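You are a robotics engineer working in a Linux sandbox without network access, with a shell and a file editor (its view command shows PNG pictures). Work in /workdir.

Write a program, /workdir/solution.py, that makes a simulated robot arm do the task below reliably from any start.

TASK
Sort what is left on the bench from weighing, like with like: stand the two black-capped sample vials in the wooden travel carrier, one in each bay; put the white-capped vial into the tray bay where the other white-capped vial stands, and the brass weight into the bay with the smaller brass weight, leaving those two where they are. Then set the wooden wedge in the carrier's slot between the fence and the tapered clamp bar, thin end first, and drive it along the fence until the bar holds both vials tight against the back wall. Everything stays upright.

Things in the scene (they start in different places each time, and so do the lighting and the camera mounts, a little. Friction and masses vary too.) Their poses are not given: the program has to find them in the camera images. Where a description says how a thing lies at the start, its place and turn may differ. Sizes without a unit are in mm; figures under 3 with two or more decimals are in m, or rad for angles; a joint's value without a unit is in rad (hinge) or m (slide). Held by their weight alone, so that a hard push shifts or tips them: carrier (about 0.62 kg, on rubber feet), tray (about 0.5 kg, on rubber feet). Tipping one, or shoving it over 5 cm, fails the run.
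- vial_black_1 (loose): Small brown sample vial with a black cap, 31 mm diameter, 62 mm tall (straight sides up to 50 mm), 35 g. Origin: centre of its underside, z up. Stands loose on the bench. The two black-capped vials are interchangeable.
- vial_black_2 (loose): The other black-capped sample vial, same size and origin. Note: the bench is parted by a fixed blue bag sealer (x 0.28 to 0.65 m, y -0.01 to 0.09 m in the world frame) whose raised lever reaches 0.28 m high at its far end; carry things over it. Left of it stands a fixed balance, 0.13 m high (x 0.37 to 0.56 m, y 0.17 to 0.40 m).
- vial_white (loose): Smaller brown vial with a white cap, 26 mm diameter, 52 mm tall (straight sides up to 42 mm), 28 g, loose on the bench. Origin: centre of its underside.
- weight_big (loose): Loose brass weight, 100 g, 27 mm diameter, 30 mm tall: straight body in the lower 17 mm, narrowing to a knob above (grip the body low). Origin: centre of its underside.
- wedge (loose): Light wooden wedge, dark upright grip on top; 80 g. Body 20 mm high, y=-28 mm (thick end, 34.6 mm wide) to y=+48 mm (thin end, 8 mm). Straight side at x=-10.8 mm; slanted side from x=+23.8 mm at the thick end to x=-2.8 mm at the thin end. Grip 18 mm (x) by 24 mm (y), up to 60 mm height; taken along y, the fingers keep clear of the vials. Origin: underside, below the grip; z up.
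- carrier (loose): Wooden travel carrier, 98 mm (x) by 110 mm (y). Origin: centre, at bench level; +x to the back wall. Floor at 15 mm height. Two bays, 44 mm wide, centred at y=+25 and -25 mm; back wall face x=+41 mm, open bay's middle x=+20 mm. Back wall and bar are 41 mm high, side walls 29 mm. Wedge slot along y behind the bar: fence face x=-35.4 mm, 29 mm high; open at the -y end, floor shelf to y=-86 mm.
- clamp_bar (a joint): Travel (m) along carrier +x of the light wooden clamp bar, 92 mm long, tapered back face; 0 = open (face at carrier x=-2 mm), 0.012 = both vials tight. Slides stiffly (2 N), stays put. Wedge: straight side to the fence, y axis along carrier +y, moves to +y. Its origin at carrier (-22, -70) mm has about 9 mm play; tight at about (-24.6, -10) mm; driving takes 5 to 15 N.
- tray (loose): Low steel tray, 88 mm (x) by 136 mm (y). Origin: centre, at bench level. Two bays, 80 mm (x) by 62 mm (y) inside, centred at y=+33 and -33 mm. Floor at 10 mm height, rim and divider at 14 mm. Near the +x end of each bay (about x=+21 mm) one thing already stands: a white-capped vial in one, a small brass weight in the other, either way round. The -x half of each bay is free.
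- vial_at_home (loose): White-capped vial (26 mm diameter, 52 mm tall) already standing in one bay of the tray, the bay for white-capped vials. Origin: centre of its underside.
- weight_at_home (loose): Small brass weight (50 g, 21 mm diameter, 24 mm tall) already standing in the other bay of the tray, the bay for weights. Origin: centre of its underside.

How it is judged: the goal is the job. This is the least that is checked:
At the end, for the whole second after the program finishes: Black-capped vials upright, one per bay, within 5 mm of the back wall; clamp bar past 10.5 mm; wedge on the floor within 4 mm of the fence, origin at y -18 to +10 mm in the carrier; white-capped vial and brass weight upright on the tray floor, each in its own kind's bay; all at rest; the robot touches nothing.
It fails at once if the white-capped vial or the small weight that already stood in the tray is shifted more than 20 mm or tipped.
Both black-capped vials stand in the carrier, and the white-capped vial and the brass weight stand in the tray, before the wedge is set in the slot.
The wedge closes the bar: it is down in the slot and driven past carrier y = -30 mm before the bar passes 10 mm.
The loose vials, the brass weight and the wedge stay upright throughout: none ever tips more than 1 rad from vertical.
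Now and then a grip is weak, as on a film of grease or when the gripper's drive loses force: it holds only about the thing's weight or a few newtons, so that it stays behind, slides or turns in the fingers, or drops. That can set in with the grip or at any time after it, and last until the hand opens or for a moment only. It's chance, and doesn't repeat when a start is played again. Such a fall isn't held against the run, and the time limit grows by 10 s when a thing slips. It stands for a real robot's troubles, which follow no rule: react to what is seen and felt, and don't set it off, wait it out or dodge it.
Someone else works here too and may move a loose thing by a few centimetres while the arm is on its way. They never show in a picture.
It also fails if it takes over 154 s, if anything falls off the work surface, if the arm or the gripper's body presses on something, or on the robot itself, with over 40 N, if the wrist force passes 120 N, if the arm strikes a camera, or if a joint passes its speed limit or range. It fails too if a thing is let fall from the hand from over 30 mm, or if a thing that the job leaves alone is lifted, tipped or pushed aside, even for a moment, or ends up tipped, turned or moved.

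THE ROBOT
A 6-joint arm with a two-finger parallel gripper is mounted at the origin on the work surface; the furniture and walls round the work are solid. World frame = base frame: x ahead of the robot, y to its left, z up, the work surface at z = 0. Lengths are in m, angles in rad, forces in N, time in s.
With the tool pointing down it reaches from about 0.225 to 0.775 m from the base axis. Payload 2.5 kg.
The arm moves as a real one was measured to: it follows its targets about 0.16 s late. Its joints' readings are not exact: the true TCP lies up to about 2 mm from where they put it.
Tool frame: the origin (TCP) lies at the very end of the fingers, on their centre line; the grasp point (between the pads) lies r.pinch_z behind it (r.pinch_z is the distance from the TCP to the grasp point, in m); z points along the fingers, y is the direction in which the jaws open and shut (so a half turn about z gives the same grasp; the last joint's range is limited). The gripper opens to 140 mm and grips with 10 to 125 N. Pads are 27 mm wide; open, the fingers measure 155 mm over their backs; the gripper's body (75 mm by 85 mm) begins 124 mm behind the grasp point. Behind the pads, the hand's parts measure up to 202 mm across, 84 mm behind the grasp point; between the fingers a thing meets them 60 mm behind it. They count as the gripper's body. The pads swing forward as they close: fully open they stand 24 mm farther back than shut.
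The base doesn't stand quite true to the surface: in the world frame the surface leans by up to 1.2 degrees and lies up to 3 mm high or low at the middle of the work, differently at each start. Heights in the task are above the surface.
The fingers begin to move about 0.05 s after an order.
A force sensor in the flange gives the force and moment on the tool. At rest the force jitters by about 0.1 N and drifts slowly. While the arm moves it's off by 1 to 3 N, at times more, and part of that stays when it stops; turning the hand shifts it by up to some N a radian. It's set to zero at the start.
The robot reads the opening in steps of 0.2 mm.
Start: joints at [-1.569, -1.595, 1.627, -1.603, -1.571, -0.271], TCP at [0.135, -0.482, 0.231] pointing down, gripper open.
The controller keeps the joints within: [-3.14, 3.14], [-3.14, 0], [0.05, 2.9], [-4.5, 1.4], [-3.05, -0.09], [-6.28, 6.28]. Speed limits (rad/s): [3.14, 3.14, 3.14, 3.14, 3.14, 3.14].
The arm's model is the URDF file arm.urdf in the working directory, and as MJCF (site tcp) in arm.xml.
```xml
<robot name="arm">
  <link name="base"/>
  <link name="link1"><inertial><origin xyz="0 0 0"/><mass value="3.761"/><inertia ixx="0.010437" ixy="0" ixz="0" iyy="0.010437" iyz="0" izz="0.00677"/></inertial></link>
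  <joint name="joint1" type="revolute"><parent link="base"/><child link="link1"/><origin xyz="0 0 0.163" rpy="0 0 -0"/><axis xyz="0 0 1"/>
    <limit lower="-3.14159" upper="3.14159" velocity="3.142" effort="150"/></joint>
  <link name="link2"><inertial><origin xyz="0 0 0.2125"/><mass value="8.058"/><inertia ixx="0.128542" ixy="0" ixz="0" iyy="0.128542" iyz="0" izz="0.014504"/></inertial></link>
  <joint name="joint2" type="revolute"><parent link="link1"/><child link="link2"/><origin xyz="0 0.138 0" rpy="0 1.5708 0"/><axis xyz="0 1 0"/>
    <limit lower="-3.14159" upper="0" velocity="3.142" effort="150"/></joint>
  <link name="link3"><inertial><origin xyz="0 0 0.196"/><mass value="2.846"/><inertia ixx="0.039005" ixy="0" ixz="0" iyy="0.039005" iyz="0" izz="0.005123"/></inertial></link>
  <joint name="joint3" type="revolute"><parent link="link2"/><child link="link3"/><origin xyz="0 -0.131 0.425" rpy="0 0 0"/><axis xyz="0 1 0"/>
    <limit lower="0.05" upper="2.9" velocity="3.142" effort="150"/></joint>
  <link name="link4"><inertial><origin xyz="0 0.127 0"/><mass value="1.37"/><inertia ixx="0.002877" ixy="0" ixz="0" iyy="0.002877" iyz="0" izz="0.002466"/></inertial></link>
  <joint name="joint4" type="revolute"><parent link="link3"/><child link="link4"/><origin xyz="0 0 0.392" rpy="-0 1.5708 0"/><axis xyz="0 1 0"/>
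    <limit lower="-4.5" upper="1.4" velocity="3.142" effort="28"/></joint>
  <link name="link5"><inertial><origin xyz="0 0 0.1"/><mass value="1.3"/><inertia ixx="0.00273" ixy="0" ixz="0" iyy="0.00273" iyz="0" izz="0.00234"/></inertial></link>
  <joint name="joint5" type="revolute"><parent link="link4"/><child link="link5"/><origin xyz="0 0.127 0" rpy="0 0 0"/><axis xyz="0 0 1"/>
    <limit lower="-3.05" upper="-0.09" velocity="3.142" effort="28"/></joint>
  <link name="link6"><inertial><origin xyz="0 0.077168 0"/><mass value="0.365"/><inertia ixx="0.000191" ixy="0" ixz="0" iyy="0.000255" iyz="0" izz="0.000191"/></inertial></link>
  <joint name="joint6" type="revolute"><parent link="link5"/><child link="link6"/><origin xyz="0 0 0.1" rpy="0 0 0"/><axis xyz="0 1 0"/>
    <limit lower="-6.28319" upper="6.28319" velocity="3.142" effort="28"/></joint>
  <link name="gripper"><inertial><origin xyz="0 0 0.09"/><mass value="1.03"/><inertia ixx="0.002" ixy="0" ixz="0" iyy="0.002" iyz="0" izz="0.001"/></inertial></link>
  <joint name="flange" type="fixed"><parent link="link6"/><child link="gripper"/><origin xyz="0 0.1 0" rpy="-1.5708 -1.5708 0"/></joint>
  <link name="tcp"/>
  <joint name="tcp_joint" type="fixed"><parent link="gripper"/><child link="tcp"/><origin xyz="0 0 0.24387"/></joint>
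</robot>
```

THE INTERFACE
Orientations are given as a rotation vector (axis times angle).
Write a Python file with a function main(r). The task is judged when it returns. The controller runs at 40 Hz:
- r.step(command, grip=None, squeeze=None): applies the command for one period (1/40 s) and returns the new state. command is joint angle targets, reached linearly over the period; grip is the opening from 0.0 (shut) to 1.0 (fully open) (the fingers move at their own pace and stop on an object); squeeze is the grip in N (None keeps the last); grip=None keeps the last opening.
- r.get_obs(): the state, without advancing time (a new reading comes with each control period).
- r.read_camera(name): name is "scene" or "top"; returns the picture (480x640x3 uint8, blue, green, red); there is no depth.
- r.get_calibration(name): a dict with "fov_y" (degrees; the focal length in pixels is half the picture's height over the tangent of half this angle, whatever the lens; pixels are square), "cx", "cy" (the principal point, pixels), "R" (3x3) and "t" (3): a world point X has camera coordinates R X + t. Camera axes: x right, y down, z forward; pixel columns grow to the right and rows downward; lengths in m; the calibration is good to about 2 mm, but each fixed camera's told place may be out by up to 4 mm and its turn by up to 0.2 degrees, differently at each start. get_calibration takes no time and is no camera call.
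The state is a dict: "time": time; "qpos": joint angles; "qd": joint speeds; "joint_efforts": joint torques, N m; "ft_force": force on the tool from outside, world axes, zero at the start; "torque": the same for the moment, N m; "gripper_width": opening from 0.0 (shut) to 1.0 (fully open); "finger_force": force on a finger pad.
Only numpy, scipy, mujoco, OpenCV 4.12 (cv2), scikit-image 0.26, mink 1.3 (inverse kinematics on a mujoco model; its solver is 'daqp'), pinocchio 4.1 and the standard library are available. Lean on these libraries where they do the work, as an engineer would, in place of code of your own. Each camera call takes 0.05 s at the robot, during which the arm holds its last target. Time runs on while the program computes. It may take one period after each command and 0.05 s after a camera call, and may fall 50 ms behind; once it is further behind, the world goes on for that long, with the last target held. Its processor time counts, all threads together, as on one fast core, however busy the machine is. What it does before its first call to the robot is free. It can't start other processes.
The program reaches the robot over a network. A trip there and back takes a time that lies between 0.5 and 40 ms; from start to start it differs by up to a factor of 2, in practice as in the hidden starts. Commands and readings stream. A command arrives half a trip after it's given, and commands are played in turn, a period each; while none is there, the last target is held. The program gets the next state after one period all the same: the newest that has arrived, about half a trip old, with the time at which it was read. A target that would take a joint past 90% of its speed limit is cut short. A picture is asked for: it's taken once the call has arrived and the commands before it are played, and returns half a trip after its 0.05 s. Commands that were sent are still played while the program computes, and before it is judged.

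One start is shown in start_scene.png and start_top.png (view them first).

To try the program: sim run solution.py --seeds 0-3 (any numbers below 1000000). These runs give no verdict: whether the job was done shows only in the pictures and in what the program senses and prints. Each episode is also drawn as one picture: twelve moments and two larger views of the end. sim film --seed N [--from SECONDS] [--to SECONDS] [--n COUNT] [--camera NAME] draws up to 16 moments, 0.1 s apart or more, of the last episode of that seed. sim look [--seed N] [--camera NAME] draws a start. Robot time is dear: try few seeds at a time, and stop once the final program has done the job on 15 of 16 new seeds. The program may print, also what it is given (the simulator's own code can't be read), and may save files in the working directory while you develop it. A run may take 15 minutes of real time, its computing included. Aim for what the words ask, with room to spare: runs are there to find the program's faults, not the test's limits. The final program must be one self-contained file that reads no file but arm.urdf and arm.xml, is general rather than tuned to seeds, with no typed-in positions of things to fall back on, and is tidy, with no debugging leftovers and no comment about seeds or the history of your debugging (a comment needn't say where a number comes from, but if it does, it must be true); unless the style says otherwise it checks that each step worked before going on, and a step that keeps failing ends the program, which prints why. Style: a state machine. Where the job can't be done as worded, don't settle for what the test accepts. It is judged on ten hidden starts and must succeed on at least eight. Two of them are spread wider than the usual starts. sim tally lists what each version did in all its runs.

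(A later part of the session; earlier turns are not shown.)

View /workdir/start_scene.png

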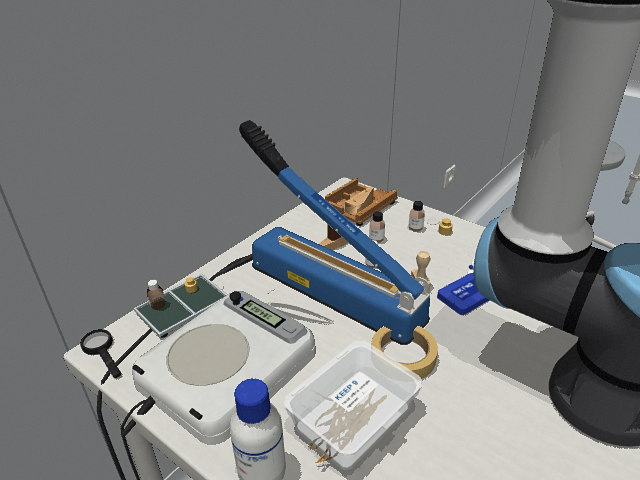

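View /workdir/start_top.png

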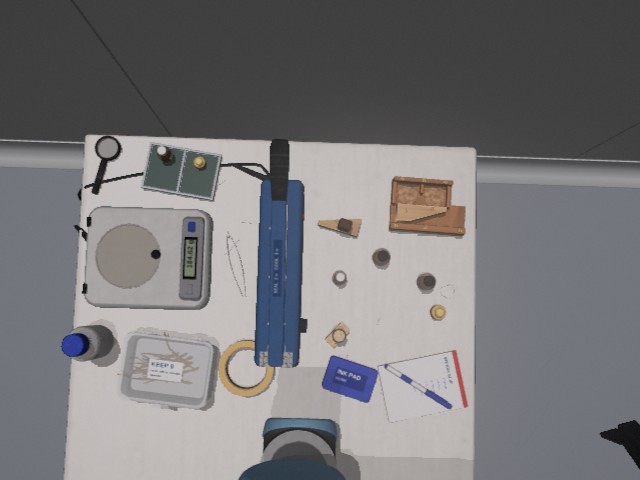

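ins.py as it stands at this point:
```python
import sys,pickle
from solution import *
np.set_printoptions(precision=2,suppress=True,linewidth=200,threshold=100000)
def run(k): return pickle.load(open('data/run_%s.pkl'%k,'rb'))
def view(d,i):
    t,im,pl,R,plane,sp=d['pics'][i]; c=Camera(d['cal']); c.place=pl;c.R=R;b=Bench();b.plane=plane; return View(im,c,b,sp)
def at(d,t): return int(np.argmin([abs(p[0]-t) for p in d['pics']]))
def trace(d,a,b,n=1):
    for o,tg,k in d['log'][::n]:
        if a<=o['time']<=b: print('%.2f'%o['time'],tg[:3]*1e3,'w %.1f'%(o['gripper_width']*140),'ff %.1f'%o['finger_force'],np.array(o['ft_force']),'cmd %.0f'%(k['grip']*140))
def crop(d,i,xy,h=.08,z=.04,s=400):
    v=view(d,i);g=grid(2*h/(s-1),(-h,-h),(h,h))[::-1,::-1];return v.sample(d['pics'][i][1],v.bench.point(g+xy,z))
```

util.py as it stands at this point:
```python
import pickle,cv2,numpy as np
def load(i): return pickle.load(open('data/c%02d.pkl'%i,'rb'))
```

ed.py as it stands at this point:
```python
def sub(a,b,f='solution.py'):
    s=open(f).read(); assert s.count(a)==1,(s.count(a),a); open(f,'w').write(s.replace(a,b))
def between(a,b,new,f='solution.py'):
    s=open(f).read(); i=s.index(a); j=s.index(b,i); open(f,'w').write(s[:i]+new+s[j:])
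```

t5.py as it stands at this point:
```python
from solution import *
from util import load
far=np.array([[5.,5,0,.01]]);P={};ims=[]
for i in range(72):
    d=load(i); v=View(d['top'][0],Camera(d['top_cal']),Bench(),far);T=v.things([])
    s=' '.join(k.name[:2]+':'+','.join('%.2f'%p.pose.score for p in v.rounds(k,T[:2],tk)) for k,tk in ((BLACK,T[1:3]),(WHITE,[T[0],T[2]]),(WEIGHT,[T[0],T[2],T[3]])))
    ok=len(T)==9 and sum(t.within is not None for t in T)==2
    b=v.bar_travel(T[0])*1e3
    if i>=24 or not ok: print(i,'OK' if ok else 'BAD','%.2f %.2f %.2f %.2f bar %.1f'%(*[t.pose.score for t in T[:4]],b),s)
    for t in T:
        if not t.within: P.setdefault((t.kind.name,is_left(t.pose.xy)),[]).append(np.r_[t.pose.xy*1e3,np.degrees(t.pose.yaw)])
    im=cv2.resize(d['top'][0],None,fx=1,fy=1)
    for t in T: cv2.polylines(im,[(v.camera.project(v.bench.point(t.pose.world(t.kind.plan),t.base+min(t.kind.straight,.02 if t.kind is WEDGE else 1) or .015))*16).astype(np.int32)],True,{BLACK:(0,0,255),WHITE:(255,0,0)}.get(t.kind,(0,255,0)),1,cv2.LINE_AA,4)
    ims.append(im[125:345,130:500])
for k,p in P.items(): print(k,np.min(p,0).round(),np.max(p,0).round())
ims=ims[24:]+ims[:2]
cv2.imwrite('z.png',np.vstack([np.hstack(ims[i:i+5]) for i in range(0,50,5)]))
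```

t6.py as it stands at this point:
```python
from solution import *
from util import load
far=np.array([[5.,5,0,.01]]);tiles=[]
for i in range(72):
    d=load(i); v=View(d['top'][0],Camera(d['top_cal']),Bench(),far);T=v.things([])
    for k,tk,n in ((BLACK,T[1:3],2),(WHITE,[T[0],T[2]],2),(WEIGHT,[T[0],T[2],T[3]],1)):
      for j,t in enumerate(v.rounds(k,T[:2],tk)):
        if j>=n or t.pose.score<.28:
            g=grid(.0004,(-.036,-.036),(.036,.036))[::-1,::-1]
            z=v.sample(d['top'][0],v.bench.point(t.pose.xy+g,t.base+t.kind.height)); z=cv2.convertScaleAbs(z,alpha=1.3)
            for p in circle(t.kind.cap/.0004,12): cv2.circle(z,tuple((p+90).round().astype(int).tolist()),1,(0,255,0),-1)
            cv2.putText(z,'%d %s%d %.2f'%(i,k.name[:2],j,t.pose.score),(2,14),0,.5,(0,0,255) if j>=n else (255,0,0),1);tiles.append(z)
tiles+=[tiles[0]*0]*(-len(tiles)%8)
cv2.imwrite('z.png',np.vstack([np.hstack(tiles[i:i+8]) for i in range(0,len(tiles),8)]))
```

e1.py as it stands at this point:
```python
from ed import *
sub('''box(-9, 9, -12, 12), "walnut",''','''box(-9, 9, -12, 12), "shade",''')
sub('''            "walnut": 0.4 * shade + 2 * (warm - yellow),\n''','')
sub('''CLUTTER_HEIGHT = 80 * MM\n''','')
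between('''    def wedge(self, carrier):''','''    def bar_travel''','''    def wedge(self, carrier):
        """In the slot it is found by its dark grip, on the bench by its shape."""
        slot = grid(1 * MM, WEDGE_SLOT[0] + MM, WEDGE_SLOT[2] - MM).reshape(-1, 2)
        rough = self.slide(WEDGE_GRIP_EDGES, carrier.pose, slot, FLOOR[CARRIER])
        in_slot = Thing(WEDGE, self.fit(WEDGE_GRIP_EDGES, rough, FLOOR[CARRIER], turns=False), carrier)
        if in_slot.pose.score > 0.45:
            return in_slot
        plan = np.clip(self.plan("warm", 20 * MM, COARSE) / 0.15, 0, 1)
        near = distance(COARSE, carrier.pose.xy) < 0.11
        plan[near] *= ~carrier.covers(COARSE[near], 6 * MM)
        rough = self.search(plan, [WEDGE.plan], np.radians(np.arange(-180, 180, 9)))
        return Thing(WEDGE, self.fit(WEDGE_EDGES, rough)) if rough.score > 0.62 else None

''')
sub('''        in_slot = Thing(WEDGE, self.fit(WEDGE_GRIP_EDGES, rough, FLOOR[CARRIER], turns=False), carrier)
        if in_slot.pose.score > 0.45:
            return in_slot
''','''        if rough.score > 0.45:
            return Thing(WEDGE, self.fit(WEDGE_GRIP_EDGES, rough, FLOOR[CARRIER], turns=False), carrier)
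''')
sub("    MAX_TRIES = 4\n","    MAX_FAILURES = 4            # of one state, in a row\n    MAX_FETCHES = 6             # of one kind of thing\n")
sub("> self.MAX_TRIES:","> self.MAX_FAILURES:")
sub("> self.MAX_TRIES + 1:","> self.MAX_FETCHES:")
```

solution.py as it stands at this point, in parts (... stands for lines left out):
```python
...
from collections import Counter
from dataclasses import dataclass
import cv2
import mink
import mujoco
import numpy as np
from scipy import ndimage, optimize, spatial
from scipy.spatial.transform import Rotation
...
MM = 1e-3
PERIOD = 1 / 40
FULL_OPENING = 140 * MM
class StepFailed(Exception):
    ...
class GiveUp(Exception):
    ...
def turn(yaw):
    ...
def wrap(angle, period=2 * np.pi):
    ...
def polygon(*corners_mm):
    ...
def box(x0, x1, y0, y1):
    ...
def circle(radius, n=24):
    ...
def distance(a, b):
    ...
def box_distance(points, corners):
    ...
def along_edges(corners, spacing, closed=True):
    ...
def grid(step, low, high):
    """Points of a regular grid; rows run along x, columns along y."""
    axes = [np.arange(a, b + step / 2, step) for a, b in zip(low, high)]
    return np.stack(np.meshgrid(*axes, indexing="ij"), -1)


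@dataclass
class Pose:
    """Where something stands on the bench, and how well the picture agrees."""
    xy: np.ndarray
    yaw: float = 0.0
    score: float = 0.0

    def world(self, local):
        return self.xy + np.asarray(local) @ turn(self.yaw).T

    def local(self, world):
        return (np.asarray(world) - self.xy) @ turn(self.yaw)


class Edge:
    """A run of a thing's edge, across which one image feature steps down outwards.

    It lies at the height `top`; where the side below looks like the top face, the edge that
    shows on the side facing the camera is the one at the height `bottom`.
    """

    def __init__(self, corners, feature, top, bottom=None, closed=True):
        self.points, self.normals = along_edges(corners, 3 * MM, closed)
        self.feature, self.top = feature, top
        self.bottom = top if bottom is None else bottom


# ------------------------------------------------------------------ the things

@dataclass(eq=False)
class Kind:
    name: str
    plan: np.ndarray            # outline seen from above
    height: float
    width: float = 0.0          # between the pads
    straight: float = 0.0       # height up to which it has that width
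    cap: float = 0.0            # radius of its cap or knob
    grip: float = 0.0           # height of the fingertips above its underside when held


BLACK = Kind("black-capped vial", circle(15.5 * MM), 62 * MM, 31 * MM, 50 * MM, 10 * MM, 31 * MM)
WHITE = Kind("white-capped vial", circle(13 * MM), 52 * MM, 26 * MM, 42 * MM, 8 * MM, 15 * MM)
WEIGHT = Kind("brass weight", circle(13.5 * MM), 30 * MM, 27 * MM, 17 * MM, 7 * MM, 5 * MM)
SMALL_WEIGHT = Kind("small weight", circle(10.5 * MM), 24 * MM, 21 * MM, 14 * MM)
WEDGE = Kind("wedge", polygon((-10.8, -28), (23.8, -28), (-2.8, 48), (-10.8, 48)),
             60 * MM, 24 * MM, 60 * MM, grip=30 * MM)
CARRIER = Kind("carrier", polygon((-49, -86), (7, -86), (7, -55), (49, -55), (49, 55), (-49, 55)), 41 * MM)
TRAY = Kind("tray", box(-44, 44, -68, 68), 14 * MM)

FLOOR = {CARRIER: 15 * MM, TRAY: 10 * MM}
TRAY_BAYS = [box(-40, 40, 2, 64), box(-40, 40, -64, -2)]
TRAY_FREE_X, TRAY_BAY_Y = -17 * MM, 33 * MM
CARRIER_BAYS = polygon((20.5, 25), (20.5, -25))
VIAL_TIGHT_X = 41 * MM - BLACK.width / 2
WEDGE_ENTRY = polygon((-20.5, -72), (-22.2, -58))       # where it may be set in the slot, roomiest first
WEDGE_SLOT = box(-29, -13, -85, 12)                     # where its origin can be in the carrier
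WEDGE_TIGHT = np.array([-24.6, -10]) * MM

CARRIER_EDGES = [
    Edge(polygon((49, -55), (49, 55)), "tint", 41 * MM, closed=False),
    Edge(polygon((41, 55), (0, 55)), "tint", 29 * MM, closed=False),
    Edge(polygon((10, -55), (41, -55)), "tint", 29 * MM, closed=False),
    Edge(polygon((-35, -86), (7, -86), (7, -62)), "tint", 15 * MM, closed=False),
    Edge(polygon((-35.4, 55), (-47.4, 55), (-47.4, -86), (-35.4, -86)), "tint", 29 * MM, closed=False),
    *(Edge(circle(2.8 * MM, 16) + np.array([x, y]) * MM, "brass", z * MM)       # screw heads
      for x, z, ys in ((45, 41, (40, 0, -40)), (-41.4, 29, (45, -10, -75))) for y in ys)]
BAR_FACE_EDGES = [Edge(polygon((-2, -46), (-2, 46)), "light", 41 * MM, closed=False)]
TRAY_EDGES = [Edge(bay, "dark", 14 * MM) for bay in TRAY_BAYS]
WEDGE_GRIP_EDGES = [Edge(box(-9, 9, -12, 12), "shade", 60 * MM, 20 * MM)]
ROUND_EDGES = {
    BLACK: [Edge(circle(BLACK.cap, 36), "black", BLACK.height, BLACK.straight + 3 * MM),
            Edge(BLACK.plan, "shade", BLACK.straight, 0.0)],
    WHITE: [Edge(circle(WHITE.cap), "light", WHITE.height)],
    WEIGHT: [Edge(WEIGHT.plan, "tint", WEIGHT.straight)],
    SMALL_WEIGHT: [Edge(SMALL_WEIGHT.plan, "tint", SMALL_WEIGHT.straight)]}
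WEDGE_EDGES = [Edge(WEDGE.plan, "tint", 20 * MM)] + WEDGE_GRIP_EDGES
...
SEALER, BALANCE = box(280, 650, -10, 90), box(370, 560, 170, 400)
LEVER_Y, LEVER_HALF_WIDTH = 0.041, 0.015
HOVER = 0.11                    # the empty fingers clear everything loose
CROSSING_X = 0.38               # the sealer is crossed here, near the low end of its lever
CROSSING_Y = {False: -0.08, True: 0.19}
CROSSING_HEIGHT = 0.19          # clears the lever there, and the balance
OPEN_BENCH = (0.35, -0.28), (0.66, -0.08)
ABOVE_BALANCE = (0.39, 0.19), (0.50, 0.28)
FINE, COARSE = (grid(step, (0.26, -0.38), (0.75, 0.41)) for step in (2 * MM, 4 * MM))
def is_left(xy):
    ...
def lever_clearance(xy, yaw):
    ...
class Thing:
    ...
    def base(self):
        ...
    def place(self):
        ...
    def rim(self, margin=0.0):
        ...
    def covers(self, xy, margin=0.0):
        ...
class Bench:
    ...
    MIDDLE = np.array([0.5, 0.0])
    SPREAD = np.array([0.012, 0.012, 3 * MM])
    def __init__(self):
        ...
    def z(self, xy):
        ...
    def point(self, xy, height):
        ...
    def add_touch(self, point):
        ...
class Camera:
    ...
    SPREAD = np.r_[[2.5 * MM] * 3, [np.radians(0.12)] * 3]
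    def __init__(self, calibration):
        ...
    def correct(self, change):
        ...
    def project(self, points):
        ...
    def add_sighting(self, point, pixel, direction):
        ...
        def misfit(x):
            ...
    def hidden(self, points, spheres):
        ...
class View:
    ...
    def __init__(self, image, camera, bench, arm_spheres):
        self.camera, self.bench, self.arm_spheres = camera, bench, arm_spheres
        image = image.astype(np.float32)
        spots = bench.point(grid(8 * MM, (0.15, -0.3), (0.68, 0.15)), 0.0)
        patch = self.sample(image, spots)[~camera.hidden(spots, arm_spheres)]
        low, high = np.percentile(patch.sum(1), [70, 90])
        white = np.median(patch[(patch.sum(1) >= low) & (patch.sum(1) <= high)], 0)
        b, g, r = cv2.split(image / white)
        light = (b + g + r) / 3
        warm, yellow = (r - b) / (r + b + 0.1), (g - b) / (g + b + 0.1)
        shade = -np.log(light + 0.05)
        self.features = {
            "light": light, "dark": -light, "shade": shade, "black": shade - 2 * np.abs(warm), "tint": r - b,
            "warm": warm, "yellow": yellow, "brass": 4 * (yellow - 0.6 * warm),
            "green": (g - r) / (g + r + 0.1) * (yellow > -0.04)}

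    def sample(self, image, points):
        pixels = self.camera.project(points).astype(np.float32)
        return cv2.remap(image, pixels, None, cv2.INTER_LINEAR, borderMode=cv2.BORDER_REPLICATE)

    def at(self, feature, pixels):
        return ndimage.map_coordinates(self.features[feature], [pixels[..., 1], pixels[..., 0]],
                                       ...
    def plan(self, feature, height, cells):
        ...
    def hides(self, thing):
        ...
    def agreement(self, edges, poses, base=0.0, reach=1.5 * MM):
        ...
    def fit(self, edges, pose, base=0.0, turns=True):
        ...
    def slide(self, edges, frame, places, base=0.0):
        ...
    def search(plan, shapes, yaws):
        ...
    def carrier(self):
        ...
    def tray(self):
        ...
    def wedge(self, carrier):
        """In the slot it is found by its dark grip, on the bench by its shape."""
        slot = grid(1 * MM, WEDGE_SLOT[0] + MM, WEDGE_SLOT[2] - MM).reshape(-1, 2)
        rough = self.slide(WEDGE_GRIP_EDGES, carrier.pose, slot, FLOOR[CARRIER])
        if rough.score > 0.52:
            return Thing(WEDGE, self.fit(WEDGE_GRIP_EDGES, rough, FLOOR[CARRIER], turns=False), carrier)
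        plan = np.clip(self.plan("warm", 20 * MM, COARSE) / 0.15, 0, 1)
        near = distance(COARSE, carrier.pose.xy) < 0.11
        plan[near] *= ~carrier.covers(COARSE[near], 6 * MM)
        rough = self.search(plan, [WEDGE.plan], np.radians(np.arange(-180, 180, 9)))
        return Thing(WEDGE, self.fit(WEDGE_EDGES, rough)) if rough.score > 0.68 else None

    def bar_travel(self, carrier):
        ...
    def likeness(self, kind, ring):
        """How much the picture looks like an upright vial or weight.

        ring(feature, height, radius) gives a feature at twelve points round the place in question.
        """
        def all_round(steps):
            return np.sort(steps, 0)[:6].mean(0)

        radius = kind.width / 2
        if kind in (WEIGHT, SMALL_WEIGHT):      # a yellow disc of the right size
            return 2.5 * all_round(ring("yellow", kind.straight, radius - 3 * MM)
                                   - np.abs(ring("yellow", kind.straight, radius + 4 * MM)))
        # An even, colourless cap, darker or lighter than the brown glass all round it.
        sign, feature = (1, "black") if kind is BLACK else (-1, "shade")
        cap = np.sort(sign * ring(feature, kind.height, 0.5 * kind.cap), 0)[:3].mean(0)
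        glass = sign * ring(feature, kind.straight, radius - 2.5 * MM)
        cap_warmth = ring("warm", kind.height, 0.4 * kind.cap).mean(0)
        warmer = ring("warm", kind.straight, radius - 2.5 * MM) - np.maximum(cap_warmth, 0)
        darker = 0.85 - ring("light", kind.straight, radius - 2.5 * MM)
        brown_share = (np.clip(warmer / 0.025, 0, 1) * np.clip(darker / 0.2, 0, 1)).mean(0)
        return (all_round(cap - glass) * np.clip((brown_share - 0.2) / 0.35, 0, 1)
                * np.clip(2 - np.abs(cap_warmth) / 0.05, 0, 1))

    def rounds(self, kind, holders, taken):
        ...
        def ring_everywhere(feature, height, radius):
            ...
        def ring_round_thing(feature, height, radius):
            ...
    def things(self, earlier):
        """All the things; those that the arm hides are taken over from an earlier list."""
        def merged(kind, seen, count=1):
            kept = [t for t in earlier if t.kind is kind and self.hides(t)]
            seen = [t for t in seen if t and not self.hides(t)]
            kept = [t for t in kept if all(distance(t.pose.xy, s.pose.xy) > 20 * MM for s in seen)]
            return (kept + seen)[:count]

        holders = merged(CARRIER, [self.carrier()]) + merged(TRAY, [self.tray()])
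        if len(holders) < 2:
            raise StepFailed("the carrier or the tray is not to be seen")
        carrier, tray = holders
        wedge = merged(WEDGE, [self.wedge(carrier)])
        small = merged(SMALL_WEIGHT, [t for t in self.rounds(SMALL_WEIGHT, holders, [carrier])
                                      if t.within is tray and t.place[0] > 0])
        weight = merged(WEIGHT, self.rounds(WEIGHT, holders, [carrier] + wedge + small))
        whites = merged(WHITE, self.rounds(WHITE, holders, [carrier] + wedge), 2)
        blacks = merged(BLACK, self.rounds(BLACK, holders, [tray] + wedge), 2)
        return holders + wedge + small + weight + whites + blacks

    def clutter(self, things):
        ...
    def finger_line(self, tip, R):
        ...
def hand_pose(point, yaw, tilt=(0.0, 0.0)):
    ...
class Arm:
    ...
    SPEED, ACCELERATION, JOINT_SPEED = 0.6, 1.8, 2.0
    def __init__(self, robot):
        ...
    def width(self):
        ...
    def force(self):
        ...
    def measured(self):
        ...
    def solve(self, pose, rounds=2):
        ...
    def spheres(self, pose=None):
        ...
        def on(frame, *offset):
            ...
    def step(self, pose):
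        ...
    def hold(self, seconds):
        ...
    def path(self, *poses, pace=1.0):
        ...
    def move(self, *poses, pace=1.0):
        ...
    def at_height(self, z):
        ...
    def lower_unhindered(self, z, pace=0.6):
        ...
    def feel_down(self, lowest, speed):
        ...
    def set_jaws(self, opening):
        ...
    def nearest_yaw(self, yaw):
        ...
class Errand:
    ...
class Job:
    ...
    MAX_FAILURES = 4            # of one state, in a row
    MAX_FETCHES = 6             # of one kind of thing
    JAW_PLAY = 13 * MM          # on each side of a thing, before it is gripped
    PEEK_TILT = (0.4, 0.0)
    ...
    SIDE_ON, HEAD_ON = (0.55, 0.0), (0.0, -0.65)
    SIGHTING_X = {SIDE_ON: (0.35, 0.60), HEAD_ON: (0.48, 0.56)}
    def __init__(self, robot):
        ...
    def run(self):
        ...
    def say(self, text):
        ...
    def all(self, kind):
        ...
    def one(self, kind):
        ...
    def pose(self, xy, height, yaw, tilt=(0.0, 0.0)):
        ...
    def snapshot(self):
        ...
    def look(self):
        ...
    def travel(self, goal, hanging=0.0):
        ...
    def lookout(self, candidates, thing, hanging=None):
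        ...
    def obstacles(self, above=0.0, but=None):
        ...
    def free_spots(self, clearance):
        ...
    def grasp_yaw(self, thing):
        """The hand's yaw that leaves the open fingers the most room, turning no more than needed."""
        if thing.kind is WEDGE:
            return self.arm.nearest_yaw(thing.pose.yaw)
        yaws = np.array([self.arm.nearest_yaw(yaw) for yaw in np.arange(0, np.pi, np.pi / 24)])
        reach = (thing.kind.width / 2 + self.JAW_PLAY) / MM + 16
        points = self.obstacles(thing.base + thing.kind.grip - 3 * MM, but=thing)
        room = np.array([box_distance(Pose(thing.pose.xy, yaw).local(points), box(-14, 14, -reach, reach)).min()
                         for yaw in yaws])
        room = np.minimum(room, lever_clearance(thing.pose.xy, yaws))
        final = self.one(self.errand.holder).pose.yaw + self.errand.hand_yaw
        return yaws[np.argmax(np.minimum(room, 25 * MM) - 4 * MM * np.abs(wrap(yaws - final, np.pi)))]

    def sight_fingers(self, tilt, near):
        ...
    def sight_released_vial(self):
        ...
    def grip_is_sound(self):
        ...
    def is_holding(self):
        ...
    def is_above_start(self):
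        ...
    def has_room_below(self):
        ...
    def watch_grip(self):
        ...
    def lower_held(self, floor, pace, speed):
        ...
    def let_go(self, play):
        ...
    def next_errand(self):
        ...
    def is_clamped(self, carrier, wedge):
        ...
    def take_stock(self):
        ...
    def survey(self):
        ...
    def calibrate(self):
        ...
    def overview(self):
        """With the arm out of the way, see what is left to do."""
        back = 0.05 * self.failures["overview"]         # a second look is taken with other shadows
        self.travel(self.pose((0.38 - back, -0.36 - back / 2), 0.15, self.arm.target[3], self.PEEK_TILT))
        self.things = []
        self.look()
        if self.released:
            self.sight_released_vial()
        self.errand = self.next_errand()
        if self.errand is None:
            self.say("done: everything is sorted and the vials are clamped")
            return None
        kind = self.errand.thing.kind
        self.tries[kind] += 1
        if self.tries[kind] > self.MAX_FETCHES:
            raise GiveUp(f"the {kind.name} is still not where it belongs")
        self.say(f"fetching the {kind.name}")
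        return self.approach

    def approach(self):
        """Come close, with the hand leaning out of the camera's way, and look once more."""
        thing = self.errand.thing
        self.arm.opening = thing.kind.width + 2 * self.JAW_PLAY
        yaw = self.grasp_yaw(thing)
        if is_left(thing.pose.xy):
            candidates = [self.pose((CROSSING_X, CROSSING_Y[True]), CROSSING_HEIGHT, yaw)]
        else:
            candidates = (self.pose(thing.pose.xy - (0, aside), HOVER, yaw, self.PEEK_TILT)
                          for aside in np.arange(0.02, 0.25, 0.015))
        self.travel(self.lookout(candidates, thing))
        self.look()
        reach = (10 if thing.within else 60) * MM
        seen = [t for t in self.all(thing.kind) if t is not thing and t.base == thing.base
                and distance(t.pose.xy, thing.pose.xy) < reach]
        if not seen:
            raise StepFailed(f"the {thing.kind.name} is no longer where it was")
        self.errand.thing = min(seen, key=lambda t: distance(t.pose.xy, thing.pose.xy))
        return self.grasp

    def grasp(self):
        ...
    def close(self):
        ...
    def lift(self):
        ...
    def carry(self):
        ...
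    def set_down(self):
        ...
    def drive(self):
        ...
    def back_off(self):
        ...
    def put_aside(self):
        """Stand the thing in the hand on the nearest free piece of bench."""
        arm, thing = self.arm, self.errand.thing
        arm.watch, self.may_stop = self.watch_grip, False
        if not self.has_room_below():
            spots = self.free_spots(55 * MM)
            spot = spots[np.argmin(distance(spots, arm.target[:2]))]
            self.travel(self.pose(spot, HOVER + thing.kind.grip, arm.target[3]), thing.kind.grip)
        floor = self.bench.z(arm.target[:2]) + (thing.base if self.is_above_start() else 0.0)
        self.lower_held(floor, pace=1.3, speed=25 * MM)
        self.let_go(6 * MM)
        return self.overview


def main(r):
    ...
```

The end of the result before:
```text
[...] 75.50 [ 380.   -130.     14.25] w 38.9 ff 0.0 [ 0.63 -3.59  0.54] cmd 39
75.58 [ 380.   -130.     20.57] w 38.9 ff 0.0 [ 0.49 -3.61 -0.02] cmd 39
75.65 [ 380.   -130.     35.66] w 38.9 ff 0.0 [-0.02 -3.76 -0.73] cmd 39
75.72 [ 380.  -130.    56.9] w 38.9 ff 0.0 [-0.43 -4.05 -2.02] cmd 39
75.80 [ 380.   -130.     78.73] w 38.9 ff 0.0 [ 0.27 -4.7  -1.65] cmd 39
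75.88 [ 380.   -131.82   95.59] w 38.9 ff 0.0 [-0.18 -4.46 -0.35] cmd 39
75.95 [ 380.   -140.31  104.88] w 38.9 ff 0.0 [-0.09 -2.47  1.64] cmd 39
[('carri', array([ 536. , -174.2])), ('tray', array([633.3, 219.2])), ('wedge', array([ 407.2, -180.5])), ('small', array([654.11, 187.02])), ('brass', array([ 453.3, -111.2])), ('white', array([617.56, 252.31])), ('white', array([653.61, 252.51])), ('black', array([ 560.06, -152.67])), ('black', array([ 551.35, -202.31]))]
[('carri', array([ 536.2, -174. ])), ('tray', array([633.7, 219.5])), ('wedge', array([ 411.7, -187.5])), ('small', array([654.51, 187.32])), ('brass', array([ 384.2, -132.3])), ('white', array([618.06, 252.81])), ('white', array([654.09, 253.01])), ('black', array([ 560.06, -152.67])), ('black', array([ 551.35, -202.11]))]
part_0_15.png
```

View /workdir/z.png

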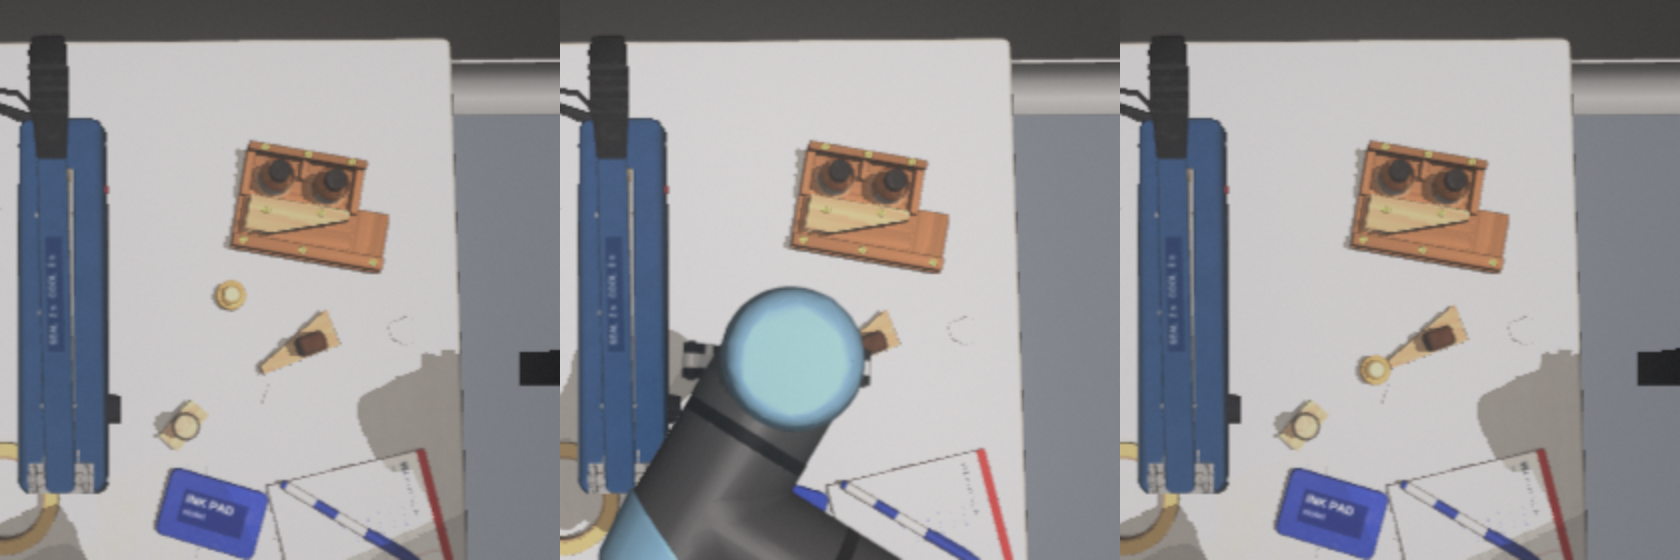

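```bash
cd /workdir; python3 -c "
from ins import *
d=run(77828);print([round(p[0],1) for p in d['pics']])
ims=[]
for t0,t in ((65,67),(76.5,78.5)):
  T=view(d,at(d,t0)).things([]);i=at(d,t);v=view(d,i);w=v.wedge(T[0]);print(v.hides(T[2]),w and (w.pose,v.hides(w)))
  print([(x.kind.name[:5],x.pose.xy*1e3) for x in v.things(T)])
  ims.append(cv2.resize(d['pics'][i][1][120:400,260:540],(560,560)))
cv2.imwrite('z.png',np.hstack(ims))"
```

View /workdir/z.png

```text
[0.2, 2.8, 9.0, 10.7, 15.8, 18.0, 23.3, 25.4, 26.6, 30.7, 34.5, 39.8, 41.5, 45.7, 51.0, 52.3, 57.2, 65.5, 67.0, 71.4, 76.9, 78.2, 81.9, 83.3, 87.0, 88.4, 92.0, 93.4, 97.0, 98.3]
False None
[('carri', array([ 536. , -174.2])), ('tray', array([633.7, 219.5])), ('small', array([654.51, 187.32])), ('brass', array([ 453.3, -110.8])), ('white', array([618.06, 252.81])), ('white', array([654.09, 253.01])), ('black', array([ 560.06, -152.67])), ('black', array([ 551.35, -202.11]))]
True (Pose(xy=array([ 0.41, -0.19]), yaw=np.float64(0.34957593202564596), score=np.float32(0.688627)), np.True_)
[('carri', array([ 536.2, -174. ])), ('tray', array([633.7, 219.5])), ('wedge', array([ 411.7, -187.5])), ('small', array([654.51, 187.32])), ('brass', array([ 384.2, -131.8])), ('white', array([618.06, 252.81])), ('white', array([654.09, 253.01])), ('black', array([ 560.06, -152.67])), ('black', array([ 551.35, -202.11]))]
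```

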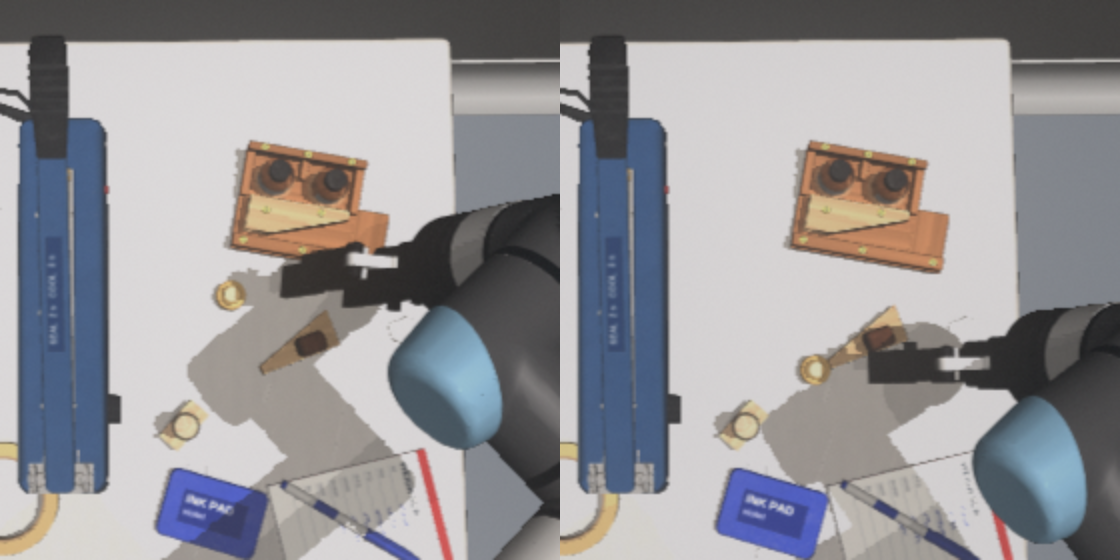

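```bash
cd /workdir; cat > t9.py <<'E'
from ins import *
import glob
from util import load
def loose(v,c,lo,w):
    plan = np.clip((v.plan("warm", 20 * MM, COARSE)-lo) / w, 0, 1);near = distance(COARSE, c.pose.xy) < 0.11
    plan[near] *= ~c.covers(COARSE[near], 6 * MM); return v.search(plan, [WEDGE.plan], np.radians(np.arange(-180, 180, 9)))
P=[(0,.15),(.04,.1),(.06,.08),(.08,.06),(0,.25)]
T=[];F=[]
for f in glob.glob('data/run_*'):
  d=pickle.load(open(f,'rb'));v=view(d,0);c=v.carrier();w=v.wedge(c)
  for i in range(0,len(d['pics'])):
    if d['pics'][i][0]>66: break
    v=view(d,i)
    if not v.hides(w):
        r=[loose(v,c,*p) for p in P];T.append([x.score*(distance(x.xy,w.pose.xy)<.015) for x in r])
  v=view(d,len(d['pics'])-1)
  if v.wedge(v.carrier()).within: F.append([loose(v,c,*p).score for p in P])
for i in (20,26,49,62,37,15):
  d=load(i); v=View(d['top'][0],Camera(d['top_cal']),Bench(),np.array([[5.,5,0,.01]]));c=v.carrier();T.append([loose(v,c,*p).score for p in P])
print(len(T));print(np.sort(T,0)[:8]);print(np.sort(F,0)[-3:])
E
python3 t9.py
```

```text
276
[[0.6  0.7  0.67 0.64 0.  ]
 [0.61 0.71 0.68 0.64 0.  ]
 [0.64 0.74 0.71 0.67 0.  ]
 [0.64 0.74 0.71 0.67 0.  ]
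 [0.65 0.74 0.71 0.67 0.  ]
 [0.67 0.74 0.71 0.68 0.44]
 [0.72 0.74 0.71 0.68 0.5 ]
 [0.72 0.74 0.71 0.68 0.5 ]]
[[0.62 0.62 0.61 0.61 0.58]
 [0.62 0.62 0.62 0.62 0.58]
 [0.63 0.63 0.62 0.62 0.59]]
```

```bash
cd /workdir; cat > e1.py <<'E'
from ed import *
sub('''np.clip(self.plan("warm", 20 * MM, COARSE) / 0.15, 0, 1)''','''np.clip((self.plan("warm", 20 * MM, COARSE) - 0.04) / 0.1, 0, 1)''')
sub('''        return Thing(WEDGE, self.fit(WEDGE_EDGES, rough)) if rough.score > 0.68 else None
''','''        pose = self.fit(WEDGE_EDGES, rough)
        has_grip = self.slide(WEDGE_GRIP_EDGES, pose, np.zeros((1, 2))).score > 0.35
        return Thing(WEDGE, pose) if pose.score > 0.55 and has_grip else None
''')
between('''        """All the things; those''','''        holders = merged''','''        """All the things; those that the arm hides, or that are missed, come from an earlier list."""
        def merged(kind, seen, count=1):
            seen = [t for t in seen if t and not self.hides(t)]
            unseen = [t for t in earlier if t.kind is kind
                      and all(distance(t.pose.xy, s.pose.xy) > 20 * MM for s in seen)]
            hidden = [t for t in unseen if self.hides(t)]
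            return (hidden + seen + [t for t in unseen if t not in hidden])[:count]

''')
between('''        reach = (thing.kind.width / 2''','''        room = np.minimum(room, lever''','''        inner = thing.kind.width / 2 / MM
        finger = box(-14, 14, inner, inner + self.JAW_PLAY / MM + 16)
        points = self.obstacles(thing.base + thing.kind.grip - 3 * MM, but=thing)
        room = np.array([box_distance(np.abs(Pose(thing.pose.xy, yaw).local(points)), finger).min() for yaw in yaws])
''')
sub('''        if not self.has_room_below():
            spots = self.free_spots(55 * MM)
            spot = spots[np.argmin(distance(spots, arm.target[:2]))]
''','''        if self.failures["put_aside"] or not self.has_room_below():
            spots = self.free_spots(55 * MM)
            spot = spots[np.argmin(np.abs(distance(spots, arm.target[:2]) - 50 * MM))]
''')
sub("Stand the thing in the hand on the nearest free piece of bench.","Stand the thing in the hand on the bench: right here if there is room, or else close by.")
sub("pace=1.3","pace=1.0")
E
python3 e1.py; cat > t10.py <<'E'
from ins import *
import glob
from collections import Counter
from util import load
N=Counter();M=Counter();E={};G=[];GF=[]
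for f in sorted(glob.glob('data/run_*')):
  d=pickle.load(open(f,'rb'));ref=None
  for i,p in enumerate(d['pics']):
    v=view(d,i);L=d['log'];tg=L[np.argmin([abs(o['time']-p[0]) for o,_,_ in L])][1]
    if tg[1]<-.335 and tg[2]>.13: ref=v.things([]); continue
    if ref is None or abs(tg[4]-.4)>.01: continue
    T=v.things(ref)
    for t in ref:
        if v.hides(t): continue
        N[t.kind.name]+=1
        e=min([distance(s.pose.xy,t.pose.xy) for s in T if s.kind is t.kind and s is not t],default=1)
        if e>.0025: M[t.kind.name]+=1;print(f,i,t.kind.name,t.within and t.within.kind.name,e)
        else: E.setdefault(t.kind.name,[]).append(e*1e3)
    for s in T:
        if s.kind is WEDGE and not s.within and s not in ref: G.append(v.slide(WEDGE_GRIP_EDGES,s.pose,np.zeros((1,2))).score)
  v=view(d,len(d['pics'])-1);c=v.carrier()
  if v.wedge(c).within:
    plan = np.clip((v.plan("warm", 20 * MM, COARSE)-.04) / .1, 0, 1);near = distance(COARSE, c.pose.xy) < 0.11
    plan[near] *= ~c.covers(COARSE[near], 6 * MM); p=v.fit(WEDGE_EDGES,v.search(plan, [WEDGE.plan], np.radians(np.arange(-180, 180, 9))));GF.append(v.slide(WEDGE_GRIP_EDGES,p,np.zeros((1,2))).score)
print(N,M,{k:np.percentile(e,[50,95,100]) for k,e in E.items()},np.sort(G)[:4],np.sort(GF)[-4:])
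E
python3 t10.py; python3 t5.py | grep -c OK
```

```text
data/run_122552.pkl 8 white-capped vial None 0.16868521727032265
data/run_122552.pkl 10 white-capped vial None 0.16868521727032265
data/run_122552.pkl 13 black-capped vial carrier 0.0025007591329027166
data/run_89934.pkl 8 white-capped vial None 0.5732238136127499
Counter({'black-capped vial': 219, 'white-capped vial': 209, 'small weight': 111, 'tray': 109, 'carrier': 103, 'brass weight': 95, 'wedge': 79}) Counter({'white-capped vial': 3, 'black-capped vial': 1}) {'carrier': array([0.  , 0.69, 2.3 ]), 'tray': array([0.1 , 0.62, 1.  ]), 'wedge': array([0.  , 0.36, 0.94]), 'small weight': array([0.1 , 0.63, 0.94]), 'white-capped vial': array([0.  , 0.7 , 1.12]), 'black-capped vial': array([0.1 , 0.5 , 1.54]), 'brass weight': array([0. , 0.5, 0.8])} [0.47 0.59 0.64 0.65] [0.09 0.11 0.12 0.14]
48
```

```bash
cd /workdir; python3 -c "
from ins import *
ims=[]
for k,i in ((122552,8),(89934,8)):
  d=run(k);ref=view(d,7).things([]);v=view(d,i);T=v.things(ref)
  print([(t.pose.xy,t.pose.score,v.hides(t)) for t in ref if t.kind is WHITE],[(t.pose.xy,t.pose.score,v.hides(t)) for t in v.rounds(WHITE,T[:2],[T[0]])])
  w=[t for t in ref if t.kind is WHITE and not t.within][0]
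  ims+=[crop(d,i,w.pose.xy,.05,.05),cv2.resize(d['pics'][i][1],(533,400))]
cv2.imwrite('z.png',np.hstack(ims))"
```

View /workdir/z.png

```text
[(array([ 0.47, -0.12]), np.float32(0.62310004), np.False_), (array([ 0.63, -0.17]), np.float32(0.604832), np.False_)] [(array([ 0.63, -0.17]), np.float32(0.599089), np.False_)]
[(array([0.65, 0.25]), np.float32(0.4529933), np.False_), (array([ 0.36, -0.24]), np.float32(0.34908125), np.False_)] [(array([0.65, 0.25]), np.float32(0.4541842), np.False_)]
```

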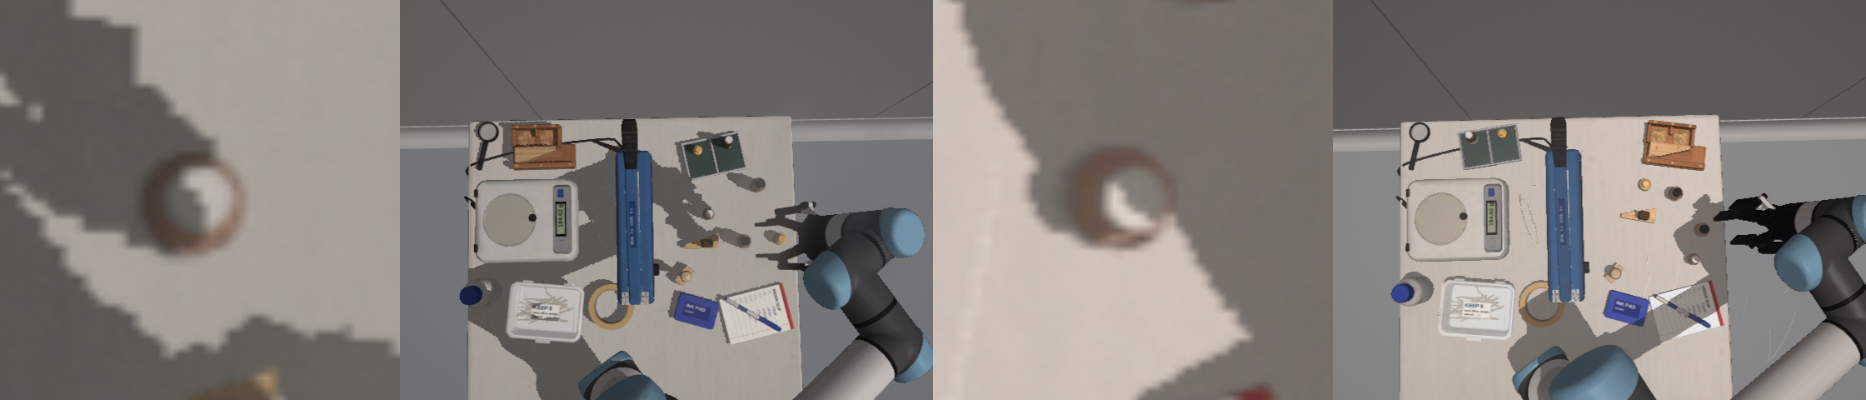

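```bash
cd /workdir; cat > e1.py <<'E'
from ed import *
between('''        self.features = {''','''    def sample(''','''        self.features = {
            "light": light, "dark": -light, "shade": shade, "tint": r - b, "warm": warm, "yellow": yellow,
            "black": shade - 2 * np.abs(warm), "white": -shade - 2 * np.abs(warm),
            "brass": 4 * (yellow - 0.6 * warm), "green": (g - r) / (g + r + 0.1) * (yellow > -0.04)}

''')
sub('''        sign, feature = (1, "black") if kind is BLACK else (-1, "shade")
        cap = np.sort(sign * ring(feature, kind.height, 0.5 * kind.cap), 0)[:3].mean(0)
        glass = sign * ring(''','''        feature = "black" if kind is BLACK else "white"
        cap = np.sort(ring(feature, kind.height, 0.5 * kind.cap), 0)[:3].mean(0)
        glass = ring(''')
sub('''Edge(circle(WHITE.cap), "light",''','''Edge(circle(WHITE.cap), "white",''')
sub('''            candidates = (self.pose(thing.pose.xy - (0, aside), HOVER, yaw, self.PEEK_TILT)
                          for aside in np.arange(0.02, 0.25, 0.015))''','''            nearest = 0.02 + 0.05 * self.failures["approach"]       # a second look has other shadows
            candidates = (self.pose(thing.pose.xy - (0, aside), HOVER, yaw, self.PEEK_TILT)
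                          for aside in nearest + np.arange(0, 0.2, 0.015))''')
sub("# a second look is taken with other shadows","# a second look has other shadows")
E
python3 e1.py; python3 t10.py; python3 t5.py | grep -c OK; python3 t6.py
```

View /workdir/z.png

```text
data/run_122552.pkl 8 white-capped vial None 0.16849299847370008
data/run_122552.pkl 10 white-capped vial None 0.16849299847370008
data/run_122552.pkl 13 black-capped vial carrier 0.0025007591329027166
Counter({'black-capped vial': 219, 'white-capped vial': 210, 'small weight': 111, 'tray': 109, 'carrier': 103, 'brass weight': 95, 'wedge': 79}) Counter({'white-capped vial': 2, 'black-capped vial': 1}) {'carrier': array([0.  , 0.69, 2.3 ]), 'tray': array([0.1 , 0.62, 1.  ]), 'wedge': array([0.  , 0.36, 0.94]), 'small weight': array([0.1 , 0.63, 0.94]), 'white-capped vial': array([0.1 , 0.71, 1.11]), 'black-capped vial': array([0.1 , 0.5 , 1.54]), 'brass weight': array([0. , 0.5, 0.8])} [0.47 0.59 0.64 0.65] [0.09 0.11 0.12 0.14]
48
```

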